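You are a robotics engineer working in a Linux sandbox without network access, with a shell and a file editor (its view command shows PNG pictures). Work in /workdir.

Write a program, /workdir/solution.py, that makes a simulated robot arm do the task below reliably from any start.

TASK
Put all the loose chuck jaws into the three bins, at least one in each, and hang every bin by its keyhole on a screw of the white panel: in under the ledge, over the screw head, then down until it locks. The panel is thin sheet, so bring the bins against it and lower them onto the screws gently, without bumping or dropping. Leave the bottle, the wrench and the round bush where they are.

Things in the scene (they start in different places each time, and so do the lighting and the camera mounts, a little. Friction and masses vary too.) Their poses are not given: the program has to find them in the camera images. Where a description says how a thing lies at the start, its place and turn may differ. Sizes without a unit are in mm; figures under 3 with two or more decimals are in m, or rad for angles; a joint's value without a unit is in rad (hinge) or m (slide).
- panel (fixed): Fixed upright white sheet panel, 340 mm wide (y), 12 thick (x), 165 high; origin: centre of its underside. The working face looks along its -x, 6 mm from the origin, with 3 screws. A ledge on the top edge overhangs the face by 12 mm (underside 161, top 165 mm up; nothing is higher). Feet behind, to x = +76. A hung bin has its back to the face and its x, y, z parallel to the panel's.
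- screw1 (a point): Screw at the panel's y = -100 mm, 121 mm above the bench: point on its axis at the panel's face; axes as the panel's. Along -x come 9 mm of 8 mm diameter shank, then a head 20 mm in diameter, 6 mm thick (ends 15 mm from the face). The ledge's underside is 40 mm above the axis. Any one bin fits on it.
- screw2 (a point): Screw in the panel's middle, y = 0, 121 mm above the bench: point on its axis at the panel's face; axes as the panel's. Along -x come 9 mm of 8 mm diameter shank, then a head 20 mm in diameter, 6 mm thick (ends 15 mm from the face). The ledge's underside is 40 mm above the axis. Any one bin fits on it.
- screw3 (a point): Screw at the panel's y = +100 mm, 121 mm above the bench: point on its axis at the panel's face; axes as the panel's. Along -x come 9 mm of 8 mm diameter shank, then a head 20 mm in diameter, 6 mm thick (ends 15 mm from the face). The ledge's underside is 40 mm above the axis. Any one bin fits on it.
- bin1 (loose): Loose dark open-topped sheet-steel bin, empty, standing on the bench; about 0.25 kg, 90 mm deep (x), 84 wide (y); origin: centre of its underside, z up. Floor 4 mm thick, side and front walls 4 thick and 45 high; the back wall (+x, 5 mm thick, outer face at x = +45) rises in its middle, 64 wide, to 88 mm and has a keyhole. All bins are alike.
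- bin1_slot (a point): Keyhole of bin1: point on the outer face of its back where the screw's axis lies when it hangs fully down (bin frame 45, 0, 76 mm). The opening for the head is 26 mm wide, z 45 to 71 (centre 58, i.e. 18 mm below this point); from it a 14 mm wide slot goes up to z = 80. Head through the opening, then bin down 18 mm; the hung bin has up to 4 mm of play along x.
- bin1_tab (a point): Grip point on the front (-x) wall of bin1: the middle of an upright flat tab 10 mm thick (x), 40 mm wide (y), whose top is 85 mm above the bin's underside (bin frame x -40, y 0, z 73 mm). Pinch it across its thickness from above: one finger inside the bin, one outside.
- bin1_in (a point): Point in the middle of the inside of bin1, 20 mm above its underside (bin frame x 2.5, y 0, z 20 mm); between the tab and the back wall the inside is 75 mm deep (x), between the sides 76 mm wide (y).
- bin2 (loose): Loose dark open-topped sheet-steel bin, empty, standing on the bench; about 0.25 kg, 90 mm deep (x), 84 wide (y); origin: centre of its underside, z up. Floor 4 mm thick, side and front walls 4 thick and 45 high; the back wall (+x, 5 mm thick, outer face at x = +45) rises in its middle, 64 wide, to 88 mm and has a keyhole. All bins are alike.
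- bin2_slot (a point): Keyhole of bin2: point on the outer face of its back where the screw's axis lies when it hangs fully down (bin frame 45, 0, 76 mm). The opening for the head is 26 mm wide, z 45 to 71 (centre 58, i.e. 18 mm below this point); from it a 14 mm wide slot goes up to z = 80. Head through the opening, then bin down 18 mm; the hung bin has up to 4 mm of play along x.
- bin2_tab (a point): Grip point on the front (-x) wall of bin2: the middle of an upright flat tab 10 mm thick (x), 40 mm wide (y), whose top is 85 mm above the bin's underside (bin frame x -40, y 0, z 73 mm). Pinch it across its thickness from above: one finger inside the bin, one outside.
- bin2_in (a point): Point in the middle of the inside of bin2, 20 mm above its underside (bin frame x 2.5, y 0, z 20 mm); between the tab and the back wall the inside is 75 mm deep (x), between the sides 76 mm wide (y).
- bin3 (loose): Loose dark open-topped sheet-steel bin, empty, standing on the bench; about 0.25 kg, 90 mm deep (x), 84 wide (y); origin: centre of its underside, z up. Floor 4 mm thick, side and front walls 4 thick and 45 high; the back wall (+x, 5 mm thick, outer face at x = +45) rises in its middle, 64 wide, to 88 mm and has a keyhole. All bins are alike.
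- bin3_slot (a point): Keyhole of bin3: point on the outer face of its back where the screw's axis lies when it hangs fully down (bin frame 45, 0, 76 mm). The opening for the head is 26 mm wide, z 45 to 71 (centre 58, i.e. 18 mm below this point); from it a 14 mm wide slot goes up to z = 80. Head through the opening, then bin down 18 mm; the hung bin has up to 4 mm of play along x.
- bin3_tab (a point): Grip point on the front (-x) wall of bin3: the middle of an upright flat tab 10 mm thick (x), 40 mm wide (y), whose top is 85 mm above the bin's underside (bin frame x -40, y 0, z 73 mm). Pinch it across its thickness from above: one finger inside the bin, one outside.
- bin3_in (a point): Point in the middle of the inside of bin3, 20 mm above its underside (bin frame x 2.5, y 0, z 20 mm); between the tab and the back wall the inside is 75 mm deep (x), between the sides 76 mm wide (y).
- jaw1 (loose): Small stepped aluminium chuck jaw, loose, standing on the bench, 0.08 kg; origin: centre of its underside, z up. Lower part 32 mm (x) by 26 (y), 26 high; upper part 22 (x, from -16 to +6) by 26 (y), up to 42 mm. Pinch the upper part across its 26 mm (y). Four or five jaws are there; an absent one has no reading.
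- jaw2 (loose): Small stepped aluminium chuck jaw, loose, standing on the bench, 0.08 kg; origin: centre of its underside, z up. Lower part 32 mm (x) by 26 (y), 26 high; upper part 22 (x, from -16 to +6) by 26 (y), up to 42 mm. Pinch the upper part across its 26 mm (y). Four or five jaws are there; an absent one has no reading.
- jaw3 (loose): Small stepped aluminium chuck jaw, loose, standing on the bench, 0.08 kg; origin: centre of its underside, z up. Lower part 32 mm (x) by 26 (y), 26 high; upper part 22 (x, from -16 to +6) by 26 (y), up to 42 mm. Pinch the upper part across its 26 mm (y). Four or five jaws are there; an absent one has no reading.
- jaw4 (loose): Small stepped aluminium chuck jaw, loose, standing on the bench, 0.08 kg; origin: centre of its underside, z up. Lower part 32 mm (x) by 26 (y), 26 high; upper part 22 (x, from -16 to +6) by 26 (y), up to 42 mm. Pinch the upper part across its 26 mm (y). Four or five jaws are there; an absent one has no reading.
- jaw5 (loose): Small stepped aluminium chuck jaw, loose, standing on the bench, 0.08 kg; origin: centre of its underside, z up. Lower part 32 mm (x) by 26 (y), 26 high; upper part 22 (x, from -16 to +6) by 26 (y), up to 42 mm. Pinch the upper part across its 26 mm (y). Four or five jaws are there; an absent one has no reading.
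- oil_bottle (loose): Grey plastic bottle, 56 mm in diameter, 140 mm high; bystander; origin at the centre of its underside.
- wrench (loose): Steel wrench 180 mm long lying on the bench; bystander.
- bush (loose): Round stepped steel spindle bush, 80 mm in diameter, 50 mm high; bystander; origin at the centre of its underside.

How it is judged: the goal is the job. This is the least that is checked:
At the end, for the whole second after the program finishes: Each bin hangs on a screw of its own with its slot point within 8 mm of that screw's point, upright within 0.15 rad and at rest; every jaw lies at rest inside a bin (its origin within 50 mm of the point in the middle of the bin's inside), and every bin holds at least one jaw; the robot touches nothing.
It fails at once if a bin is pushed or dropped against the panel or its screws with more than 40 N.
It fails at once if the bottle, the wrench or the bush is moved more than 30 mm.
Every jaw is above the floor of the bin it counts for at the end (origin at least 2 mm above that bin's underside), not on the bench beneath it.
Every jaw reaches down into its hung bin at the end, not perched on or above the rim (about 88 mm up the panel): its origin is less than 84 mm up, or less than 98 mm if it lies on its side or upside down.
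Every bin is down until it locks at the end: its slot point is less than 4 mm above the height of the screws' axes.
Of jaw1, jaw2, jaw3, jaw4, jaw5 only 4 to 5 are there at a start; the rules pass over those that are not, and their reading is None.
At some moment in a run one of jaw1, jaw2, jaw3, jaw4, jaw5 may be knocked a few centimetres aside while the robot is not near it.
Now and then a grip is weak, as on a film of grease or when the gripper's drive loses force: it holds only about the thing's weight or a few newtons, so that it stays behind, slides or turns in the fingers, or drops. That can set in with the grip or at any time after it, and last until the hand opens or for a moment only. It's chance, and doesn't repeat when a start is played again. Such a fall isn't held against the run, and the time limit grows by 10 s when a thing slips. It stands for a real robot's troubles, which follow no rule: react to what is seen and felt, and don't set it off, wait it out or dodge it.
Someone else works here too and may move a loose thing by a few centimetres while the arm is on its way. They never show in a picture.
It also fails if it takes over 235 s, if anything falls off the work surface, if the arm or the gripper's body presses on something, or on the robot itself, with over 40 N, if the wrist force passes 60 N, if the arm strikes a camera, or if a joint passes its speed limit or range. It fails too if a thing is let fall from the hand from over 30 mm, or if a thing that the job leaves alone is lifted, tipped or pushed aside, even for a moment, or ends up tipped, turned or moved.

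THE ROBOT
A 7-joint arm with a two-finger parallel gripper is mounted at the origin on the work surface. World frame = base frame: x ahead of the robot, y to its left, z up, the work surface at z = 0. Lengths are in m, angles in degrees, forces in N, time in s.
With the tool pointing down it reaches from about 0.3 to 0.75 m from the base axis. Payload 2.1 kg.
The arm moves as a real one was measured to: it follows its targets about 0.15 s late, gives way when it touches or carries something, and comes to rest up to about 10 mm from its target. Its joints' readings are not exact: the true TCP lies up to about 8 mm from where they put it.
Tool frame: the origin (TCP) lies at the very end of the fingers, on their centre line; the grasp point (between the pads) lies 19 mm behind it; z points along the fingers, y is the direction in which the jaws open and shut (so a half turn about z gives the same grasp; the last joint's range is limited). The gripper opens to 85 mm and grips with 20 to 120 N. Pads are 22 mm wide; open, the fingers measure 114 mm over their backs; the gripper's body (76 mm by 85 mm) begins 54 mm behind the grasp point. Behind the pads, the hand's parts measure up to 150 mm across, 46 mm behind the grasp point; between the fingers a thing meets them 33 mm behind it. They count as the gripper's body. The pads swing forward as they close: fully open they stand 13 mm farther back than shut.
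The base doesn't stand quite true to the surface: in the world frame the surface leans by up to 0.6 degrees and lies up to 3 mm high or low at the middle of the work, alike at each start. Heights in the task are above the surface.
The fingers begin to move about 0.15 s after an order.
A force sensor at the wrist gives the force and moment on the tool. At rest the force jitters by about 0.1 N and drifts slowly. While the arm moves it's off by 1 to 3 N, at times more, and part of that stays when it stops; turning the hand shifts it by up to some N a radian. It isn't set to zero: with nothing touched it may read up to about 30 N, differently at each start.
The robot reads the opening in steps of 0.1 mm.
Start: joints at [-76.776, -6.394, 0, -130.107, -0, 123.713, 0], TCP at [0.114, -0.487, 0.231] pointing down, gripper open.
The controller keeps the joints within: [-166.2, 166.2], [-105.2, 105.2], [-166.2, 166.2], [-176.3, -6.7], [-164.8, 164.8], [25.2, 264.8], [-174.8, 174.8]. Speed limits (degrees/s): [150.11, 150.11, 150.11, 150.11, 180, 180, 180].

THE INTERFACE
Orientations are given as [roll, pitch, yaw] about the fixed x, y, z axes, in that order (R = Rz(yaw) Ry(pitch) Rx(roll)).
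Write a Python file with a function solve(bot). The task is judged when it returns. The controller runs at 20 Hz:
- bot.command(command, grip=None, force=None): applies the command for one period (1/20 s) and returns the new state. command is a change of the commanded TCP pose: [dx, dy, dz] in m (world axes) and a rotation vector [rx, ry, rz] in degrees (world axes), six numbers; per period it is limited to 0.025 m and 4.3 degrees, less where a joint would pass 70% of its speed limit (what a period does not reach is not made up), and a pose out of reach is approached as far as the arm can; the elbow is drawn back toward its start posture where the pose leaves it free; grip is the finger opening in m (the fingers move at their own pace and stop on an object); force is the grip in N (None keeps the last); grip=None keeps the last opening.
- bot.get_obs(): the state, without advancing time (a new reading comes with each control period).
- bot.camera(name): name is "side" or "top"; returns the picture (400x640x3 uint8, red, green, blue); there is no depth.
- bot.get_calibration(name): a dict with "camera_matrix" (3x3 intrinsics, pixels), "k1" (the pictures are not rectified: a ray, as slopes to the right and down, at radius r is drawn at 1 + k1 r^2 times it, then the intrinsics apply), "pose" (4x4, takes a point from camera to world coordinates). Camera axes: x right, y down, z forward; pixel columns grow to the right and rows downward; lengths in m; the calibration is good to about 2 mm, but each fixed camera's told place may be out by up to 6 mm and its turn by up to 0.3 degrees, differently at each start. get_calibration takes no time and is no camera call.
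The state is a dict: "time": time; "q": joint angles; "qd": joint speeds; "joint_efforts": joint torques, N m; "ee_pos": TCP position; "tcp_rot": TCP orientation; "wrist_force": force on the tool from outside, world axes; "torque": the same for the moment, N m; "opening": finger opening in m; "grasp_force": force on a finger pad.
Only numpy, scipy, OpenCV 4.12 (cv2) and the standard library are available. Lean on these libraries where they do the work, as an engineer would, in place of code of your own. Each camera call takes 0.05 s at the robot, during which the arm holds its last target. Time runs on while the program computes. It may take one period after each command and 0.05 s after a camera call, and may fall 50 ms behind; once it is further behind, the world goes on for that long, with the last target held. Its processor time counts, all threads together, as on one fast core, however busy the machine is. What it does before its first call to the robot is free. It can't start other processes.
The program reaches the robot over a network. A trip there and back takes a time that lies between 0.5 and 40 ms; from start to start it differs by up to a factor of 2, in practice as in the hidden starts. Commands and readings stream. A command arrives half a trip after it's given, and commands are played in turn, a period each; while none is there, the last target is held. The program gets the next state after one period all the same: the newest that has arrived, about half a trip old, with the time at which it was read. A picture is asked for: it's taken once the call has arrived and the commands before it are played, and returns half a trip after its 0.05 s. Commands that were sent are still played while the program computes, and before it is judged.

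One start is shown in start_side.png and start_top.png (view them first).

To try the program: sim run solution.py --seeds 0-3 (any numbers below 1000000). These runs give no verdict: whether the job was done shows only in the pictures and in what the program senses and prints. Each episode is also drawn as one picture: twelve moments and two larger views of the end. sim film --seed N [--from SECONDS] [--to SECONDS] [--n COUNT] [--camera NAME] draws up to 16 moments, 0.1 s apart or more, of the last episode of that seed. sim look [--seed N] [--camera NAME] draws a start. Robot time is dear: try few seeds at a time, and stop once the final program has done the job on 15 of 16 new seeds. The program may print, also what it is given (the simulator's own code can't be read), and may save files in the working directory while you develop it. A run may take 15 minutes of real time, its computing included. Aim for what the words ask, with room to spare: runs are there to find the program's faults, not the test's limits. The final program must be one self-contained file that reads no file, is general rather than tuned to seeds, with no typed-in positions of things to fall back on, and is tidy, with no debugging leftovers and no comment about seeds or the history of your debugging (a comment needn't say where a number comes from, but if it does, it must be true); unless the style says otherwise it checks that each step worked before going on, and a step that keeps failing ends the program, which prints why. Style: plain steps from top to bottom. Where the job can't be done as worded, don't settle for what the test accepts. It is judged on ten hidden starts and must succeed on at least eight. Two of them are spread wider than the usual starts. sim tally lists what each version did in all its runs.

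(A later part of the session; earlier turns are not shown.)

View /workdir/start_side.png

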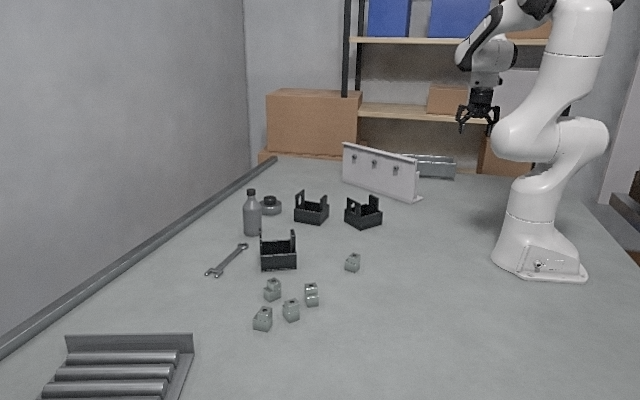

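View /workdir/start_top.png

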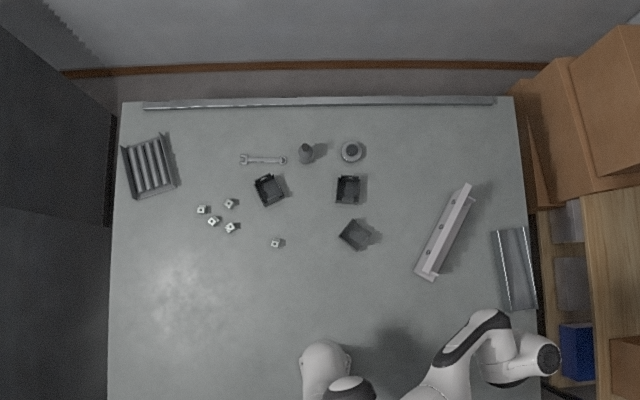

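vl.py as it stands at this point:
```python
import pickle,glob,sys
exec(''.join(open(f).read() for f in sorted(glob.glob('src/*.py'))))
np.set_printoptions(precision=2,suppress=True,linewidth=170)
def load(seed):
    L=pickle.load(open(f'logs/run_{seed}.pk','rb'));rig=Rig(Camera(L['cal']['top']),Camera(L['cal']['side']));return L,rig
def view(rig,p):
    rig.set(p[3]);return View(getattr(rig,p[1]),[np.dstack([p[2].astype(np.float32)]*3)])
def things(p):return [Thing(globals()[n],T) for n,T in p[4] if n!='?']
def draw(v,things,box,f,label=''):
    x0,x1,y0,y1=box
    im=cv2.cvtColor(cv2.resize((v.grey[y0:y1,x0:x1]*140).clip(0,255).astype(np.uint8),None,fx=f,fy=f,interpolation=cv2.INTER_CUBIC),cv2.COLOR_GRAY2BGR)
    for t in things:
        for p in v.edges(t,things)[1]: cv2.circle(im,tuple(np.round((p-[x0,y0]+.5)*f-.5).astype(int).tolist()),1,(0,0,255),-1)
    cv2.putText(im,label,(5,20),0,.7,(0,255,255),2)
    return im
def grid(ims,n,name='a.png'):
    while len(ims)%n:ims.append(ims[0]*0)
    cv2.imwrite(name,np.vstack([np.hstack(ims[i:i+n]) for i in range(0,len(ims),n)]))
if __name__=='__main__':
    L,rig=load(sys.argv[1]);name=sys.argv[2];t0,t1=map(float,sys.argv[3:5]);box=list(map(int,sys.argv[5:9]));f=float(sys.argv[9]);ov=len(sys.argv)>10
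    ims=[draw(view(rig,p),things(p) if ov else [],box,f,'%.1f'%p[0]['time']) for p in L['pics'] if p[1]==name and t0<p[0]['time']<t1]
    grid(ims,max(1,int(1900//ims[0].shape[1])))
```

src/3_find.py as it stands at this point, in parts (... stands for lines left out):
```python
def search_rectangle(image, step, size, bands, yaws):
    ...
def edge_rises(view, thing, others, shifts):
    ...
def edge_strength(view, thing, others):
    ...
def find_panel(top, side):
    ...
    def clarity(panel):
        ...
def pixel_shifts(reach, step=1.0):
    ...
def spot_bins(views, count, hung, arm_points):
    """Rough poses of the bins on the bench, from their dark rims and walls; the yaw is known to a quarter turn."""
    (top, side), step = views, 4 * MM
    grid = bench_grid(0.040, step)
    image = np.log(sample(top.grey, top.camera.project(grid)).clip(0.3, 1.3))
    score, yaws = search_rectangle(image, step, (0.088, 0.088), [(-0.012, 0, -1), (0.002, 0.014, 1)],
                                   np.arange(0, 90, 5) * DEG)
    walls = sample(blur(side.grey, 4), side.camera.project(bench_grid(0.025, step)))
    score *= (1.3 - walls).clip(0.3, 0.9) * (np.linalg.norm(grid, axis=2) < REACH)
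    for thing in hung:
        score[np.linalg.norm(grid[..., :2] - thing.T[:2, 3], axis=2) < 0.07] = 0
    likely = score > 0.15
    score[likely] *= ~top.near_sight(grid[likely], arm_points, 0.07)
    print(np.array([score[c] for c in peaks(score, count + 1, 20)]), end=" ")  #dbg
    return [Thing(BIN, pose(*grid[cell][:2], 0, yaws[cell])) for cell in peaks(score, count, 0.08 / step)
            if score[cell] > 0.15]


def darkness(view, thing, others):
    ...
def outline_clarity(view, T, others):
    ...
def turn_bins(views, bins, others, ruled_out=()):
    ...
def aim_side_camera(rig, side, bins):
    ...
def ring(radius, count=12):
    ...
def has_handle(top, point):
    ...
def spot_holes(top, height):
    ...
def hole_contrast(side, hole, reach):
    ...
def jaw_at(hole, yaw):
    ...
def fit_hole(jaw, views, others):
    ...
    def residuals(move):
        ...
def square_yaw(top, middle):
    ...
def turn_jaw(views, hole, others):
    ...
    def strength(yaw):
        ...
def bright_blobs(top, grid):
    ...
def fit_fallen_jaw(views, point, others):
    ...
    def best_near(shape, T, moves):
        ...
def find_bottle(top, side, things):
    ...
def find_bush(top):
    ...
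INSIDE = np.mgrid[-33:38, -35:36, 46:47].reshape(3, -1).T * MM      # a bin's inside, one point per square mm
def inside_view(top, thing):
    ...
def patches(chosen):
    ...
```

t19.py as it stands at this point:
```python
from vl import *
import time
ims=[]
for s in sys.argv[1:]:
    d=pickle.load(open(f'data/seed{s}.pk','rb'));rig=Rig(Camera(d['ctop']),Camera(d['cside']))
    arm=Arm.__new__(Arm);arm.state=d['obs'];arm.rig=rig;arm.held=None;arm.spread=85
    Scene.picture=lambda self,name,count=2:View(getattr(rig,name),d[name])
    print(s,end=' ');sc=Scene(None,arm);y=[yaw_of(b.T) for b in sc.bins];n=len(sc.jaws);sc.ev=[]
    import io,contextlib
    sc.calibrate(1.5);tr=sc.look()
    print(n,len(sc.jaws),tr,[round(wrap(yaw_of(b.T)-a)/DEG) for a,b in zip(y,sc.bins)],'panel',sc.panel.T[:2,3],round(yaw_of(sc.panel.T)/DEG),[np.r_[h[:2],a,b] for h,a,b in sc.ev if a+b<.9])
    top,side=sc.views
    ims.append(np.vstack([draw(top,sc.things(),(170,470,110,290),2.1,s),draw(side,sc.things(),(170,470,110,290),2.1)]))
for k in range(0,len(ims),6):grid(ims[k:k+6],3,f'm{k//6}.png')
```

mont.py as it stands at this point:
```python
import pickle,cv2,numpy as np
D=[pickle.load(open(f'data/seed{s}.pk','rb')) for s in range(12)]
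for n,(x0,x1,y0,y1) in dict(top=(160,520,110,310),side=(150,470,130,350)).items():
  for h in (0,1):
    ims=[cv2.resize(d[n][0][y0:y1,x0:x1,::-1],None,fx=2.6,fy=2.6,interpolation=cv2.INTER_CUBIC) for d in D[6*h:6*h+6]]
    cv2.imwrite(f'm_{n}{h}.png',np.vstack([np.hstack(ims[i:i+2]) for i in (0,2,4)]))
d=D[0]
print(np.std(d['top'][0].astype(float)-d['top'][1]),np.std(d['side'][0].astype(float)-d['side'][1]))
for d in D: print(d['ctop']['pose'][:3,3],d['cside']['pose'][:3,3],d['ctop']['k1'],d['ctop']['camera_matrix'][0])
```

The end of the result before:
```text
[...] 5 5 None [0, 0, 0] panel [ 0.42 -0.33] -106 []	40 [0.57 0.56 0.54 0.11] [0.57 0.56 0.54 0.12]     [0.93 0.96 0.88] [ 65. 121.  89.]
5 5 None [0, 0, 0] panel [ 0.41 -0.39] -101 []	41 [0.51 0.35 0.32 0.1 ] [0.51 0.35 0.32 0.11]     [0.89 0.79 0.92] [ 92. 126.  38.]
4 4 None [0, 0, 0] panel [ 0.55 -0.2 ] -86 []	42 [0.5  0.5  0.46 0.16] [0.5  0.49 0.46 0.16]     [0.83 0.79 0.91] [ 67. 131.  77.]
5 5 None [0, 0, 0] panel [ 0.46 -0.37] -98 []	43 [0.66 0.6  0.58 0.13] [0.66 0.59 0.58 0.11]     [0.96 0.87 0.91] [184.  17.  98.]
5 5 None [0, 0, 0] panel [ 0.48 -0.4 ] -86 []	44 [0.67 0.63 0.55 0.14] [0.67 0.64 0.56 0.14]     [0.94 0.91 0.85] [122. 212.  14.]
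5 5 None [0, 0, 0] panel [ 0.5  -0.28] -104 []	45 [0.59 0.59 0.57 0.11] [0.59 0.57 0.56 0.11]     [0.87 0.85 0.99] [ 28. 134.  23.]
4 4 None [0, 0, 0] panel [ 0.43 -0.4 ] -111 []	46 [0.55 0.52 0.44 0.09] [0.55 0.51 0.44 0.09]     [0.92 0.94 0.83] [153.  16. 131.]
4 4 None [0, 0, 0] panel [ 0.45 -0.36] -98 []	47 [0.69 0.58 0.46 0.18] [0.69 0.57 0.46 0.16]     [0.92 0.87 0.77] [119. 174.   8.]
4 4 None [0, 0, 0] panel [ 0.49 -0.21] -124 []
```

```bash
cd /workdir; export OMP_NUM_THREADS=1; sed -i 's/likely = score > 0.15/likely = score > 0.2/; s/if score\[cell\] > 0.15\]/if score[cell] > 0.2]/' src/3_find.py; sed -i 's/n=len(sc.jaws);sc.ev=\[\]/n=len(sc.jaws);print("EV",[np.r_[h[:2],a,b] for h,a,b in sc.ev]);sc.ev=[]/' t19.py; python t19.py 2;  python t19.py $(seq 30 53) > /dev/null
```

View /workdir/m0.png

View /workdir/m2.png

View /workdir/m3.png

```text
2 [0.69 0.69 0.66 0.1 ] EV [array([0.58, 0.42, 0.66, 0.86]), array([0.49, 0.36, 0.72, 0.75]), array([0.44, 0.32, 0.76, 0.76]), array([0.4 , 0.25, 0.85, 0.73]), array([0.5 , 0.34, 0.16, 0.76])]
[0.7  0.68 0.66 0.11]    refound [array([ 0.52, -0.02]), array([0.64, 0.19]), array([0.45, 0.11])] [0.95 0.93 0.84] [122. 154.  41.]
   fallen []
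5 4 None [0, 0, 0] panel [ 0.44 -0.39] -121 []
```

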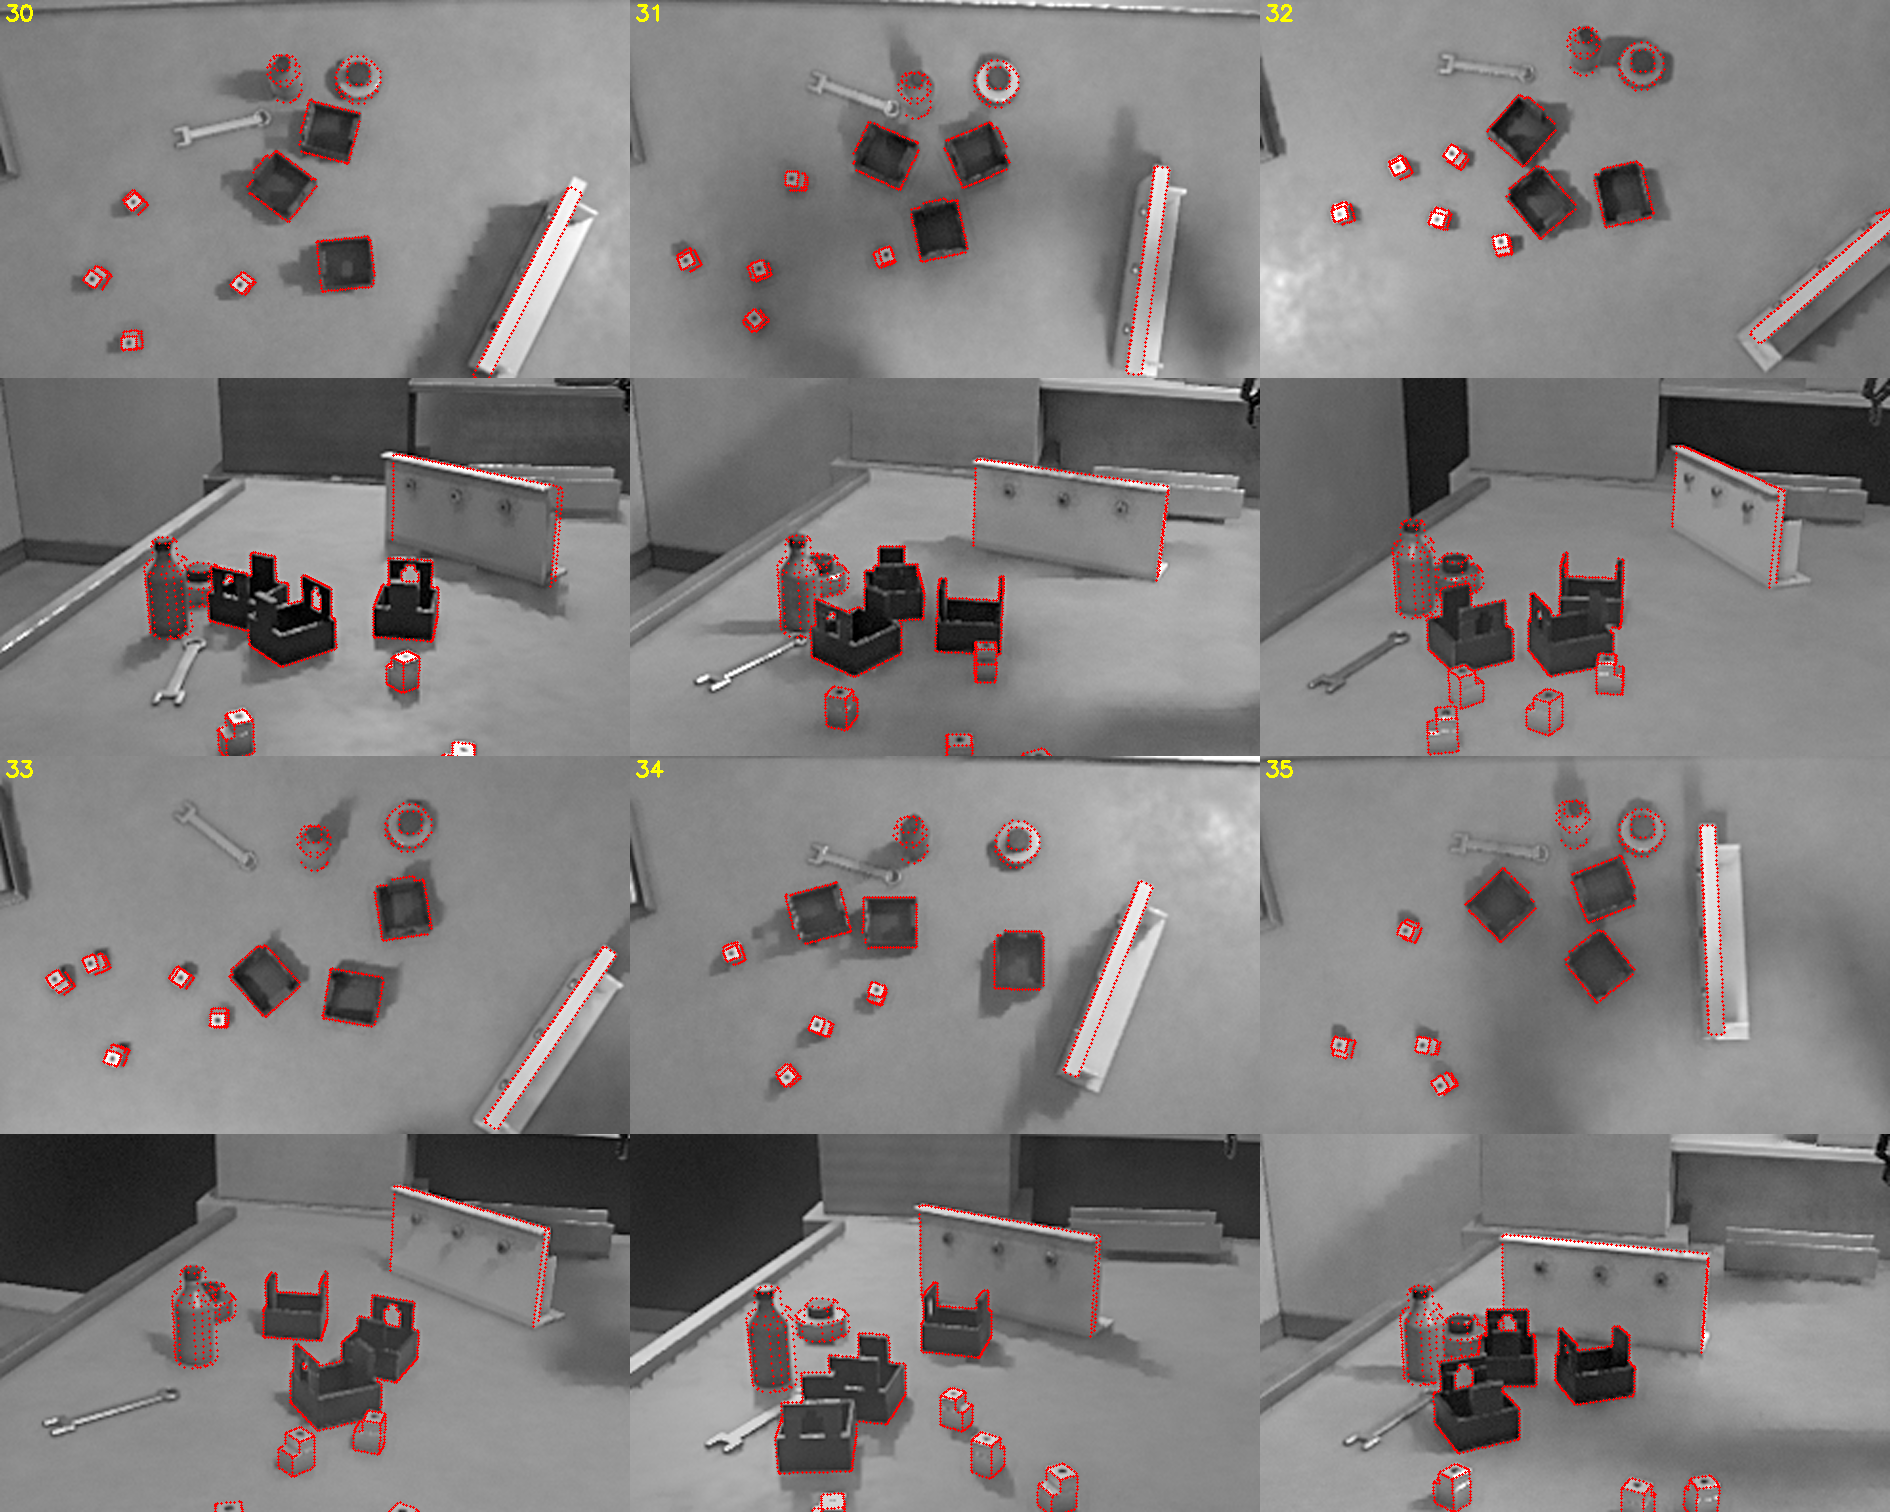

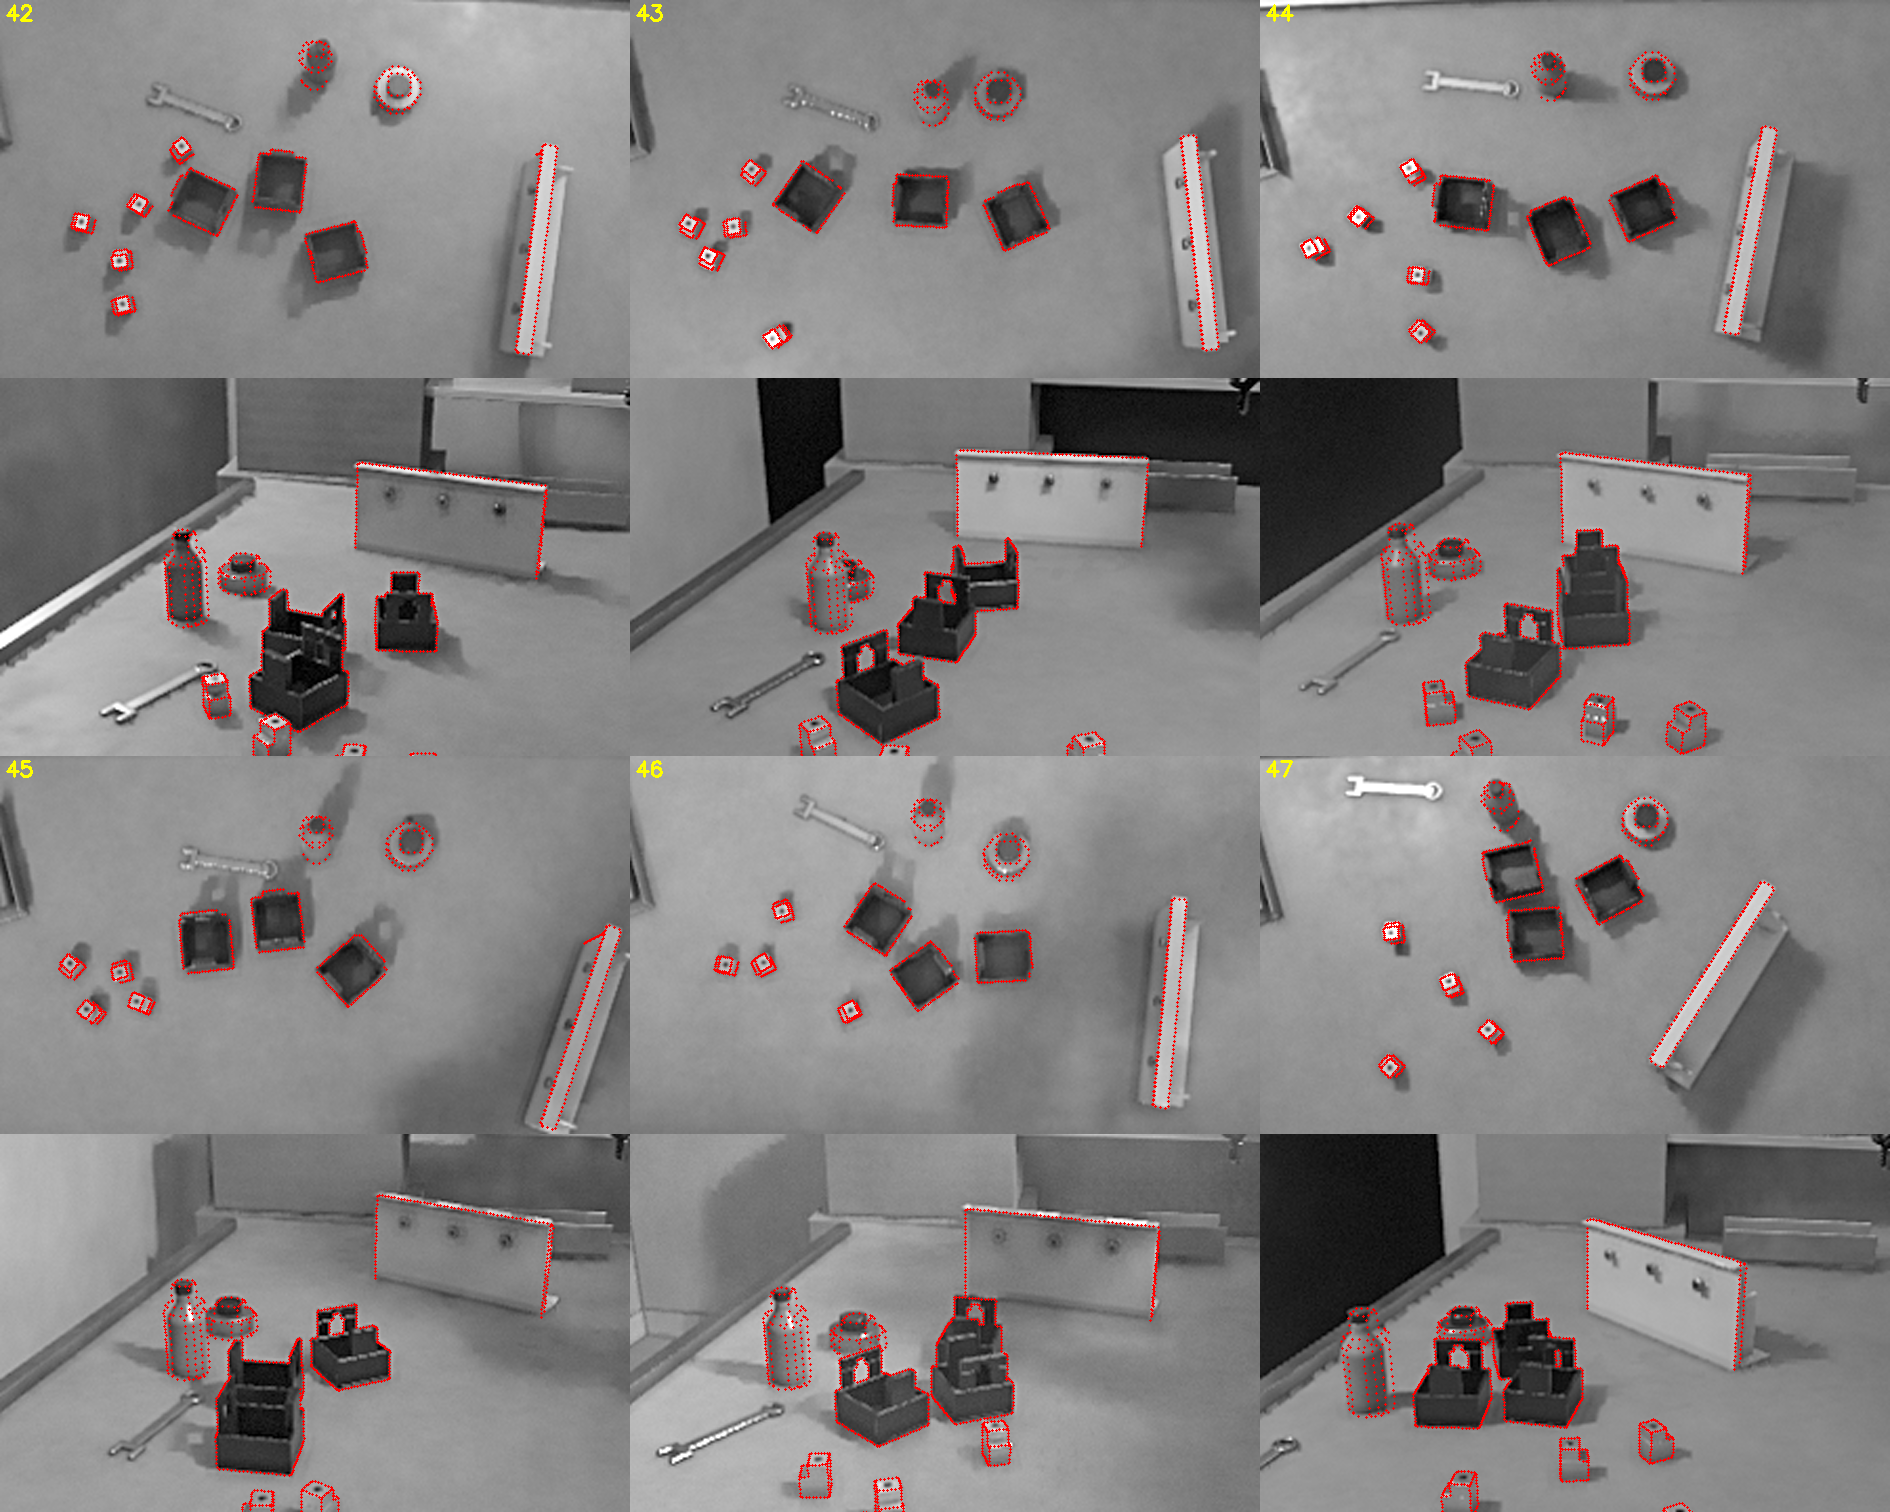

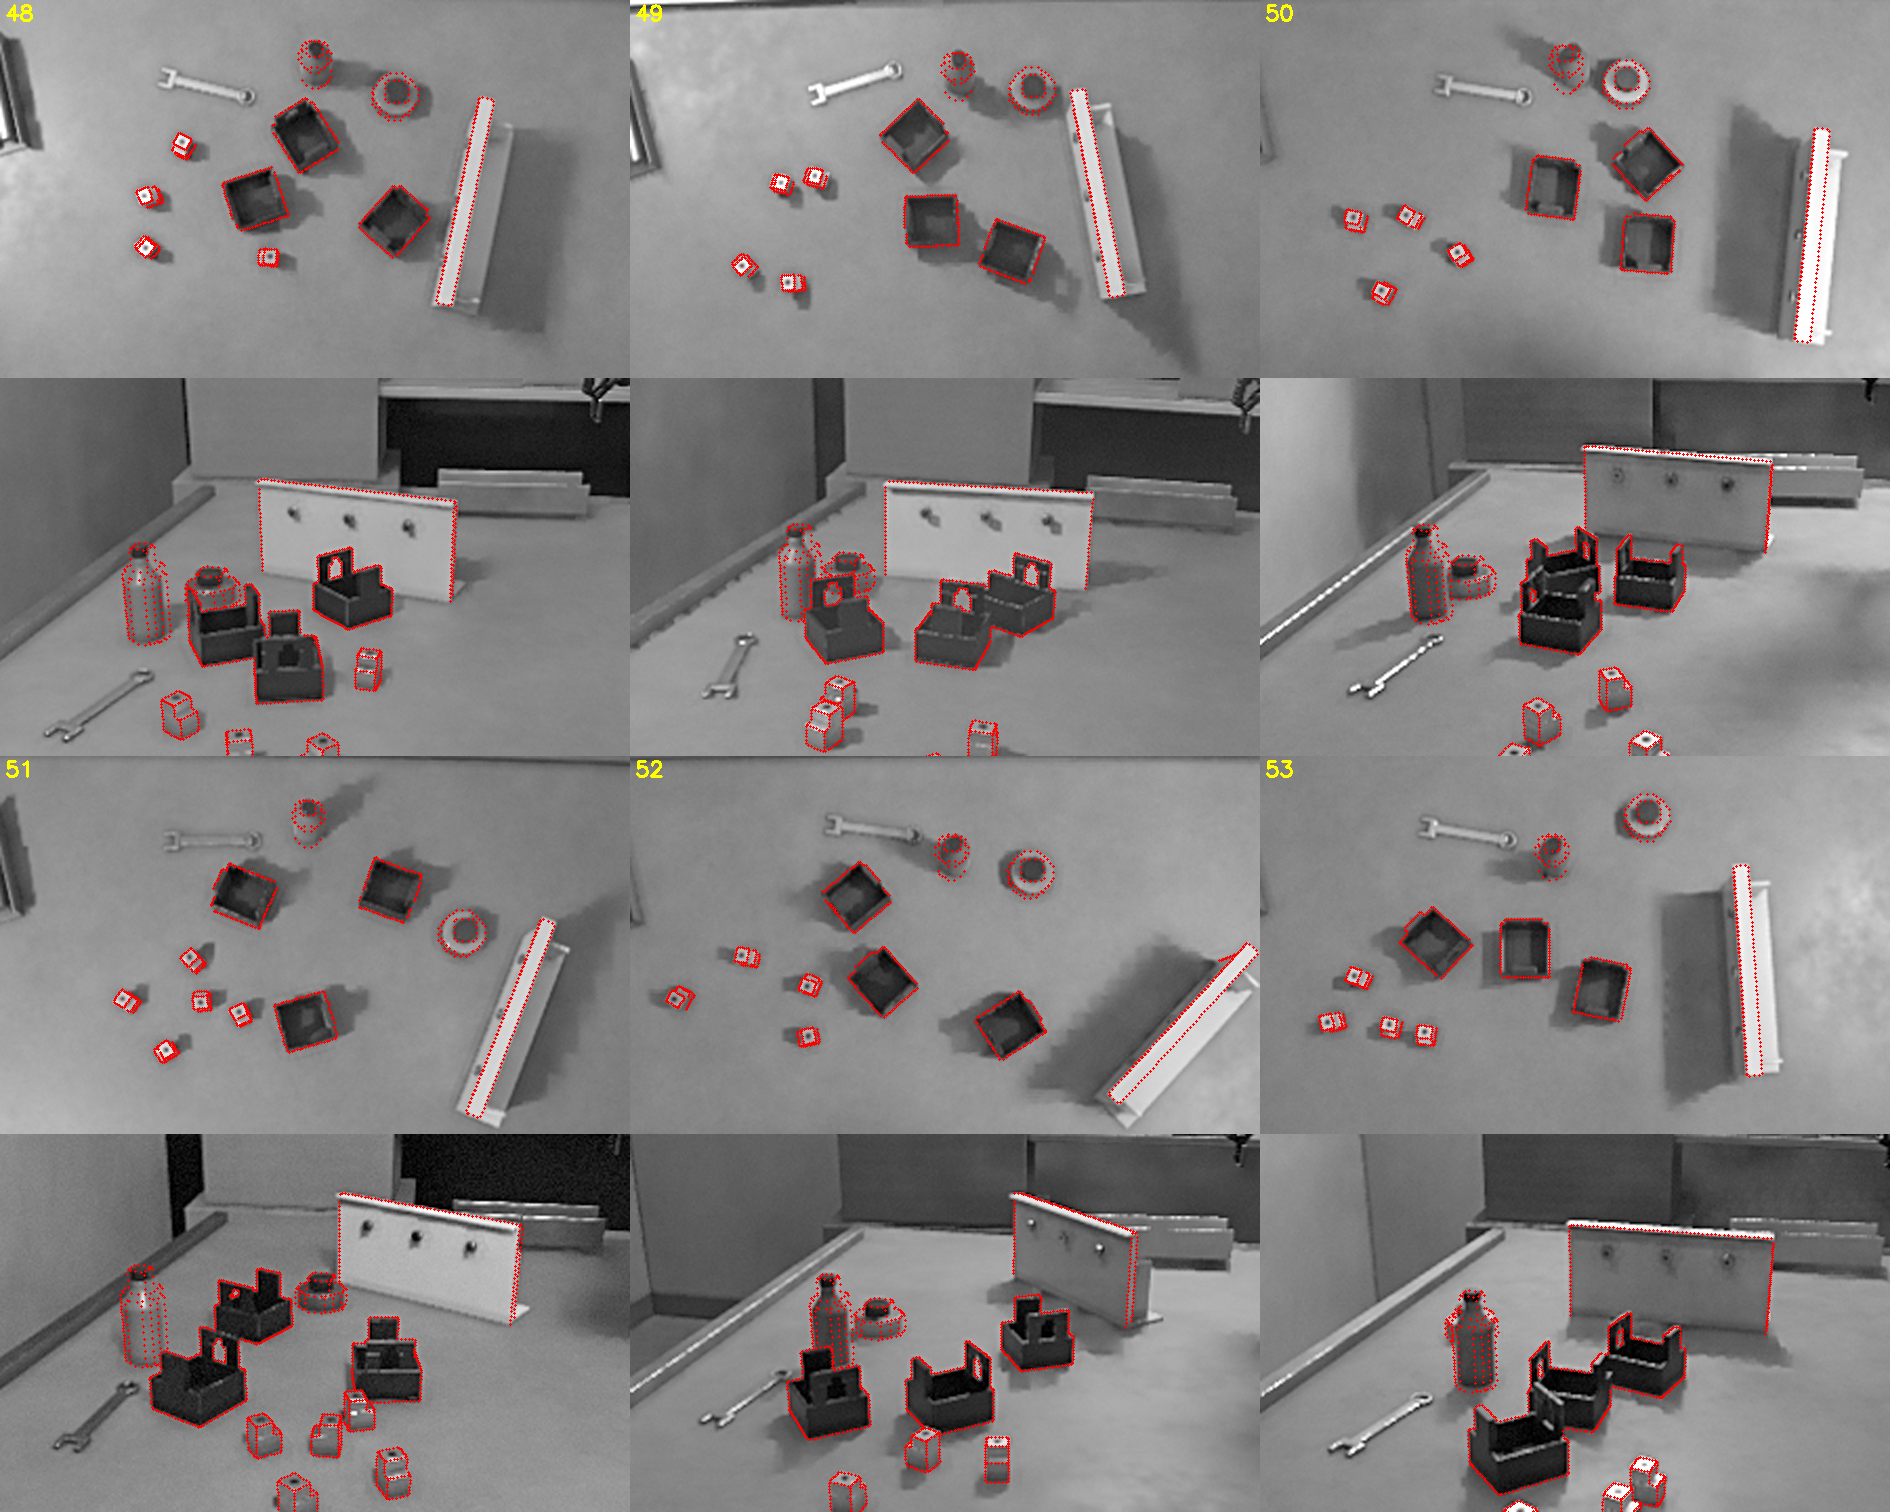

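```bash
cd /workdir; export OMP_NUM_THREADS=1; cat > t21.py <<'E'
from vl import *
import io,contextlib
ims=[];store={}
for s in sys.argv[1:]:
    d=pickle.load(open(f'data/seed{s}.pk','rb'));rig=Rig(Camera(d['ctop']),Camera(d['cside']))
    arm=Arm.__new__(Arm);arm.state=d['obs'];arm.rig=rig;arm.held=None;arm.spread=85
    Scene.picture=lambda self,name,count=2:View(getattr(rig,name),d[name])
    with contextlib.redirect_stdout(io.StringIO()):sc=Scene(None,arm);sc.calibrate(1.5)
    top,side=sc.views
    y,z=np.meshgrid(np.arange(190,-191,-1)*MM,np.arange(180,80,-1)*MM)
    f=sample(side.grey,side.camera.project(apply(sc.panel.T,np.dstack([0*y-.021,y,z]))))
    y,x=np.meshgrid(np.arange(190,-191,-1)*MM,np.arange(20,-40,-1)*MM)
    g=sample(top.grey,top.camera.project(apply(sc.panel.T,np.dstack([x,y,0*y+.165]))))
    im=cv2.cvtColor((np.vstack([g*130,f*150/np.median(f)]).clip(0,255)).astype(np.uint8),cv2.COLOR_GRAY2BGR)
    for k in(-100,0,100):cv2.circle(im,(190+k,60+59),11,(0,0,255),1)
    for k in(-170,170):cv2.line(im,(190+k,0),(190+k,12),(0,0,255));cv2.line(im,(190+k,42),(190+k,55),(0,0,255))
    cv2.putText(im,s,(40,155),0,.5,(0,255,255),1);ims.append(im)
    print(s,[round(1e3*room(approach(sc.panel.T@k),[t for t in (sc.bottle,sc.bush) if t])) for k in SCREWS],end='; ')
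grid(ims,5)
E
python t21.py $(seq 30 53) $(seq 0 10)
```

View /workdir/a.png

```text
30 [30, 30, 30]; 31 [30, 30, 30]; 32 [30, 30, 30]; 33 [30, 30, 30]; 34 [30, 30, 30]; 35 [30, 30, 28]; 36 [30, 30, 30]; 37 [30, 30, 30]; 38 [30, 30, 30]; 39 [30, 30, 30]; 40 [30, 30, 30]; 41 [30, 30, 30]; 42 [30, 30, 30]; 43 [30, 30, 30]; 44 [30, 30, 30]; 45 [30, 30, 30]; 46 [30, 30, 30]; 47 [30, 30, 30]; 48 [30, 30, 29]; 49 [30, 30, 30]; 50 [30, 30, 30]; 51 [30, 30, 0]; 52 [30, 30, 30]; 53 [30, 30, 30]; 0 [30, 30, 30]; 1 [30, 30, 30]; 2 [30, 30, 30]; 3 [30, 30, 30]; 4 [30, 30, 30]; 5 [30, 30, 30]; 6 [30, 30, 30]; 7 [30, 30, 30]; 8 [30, 30, 30]; 9 [30, 30, 30]; 10 [30, 30, 30];
```

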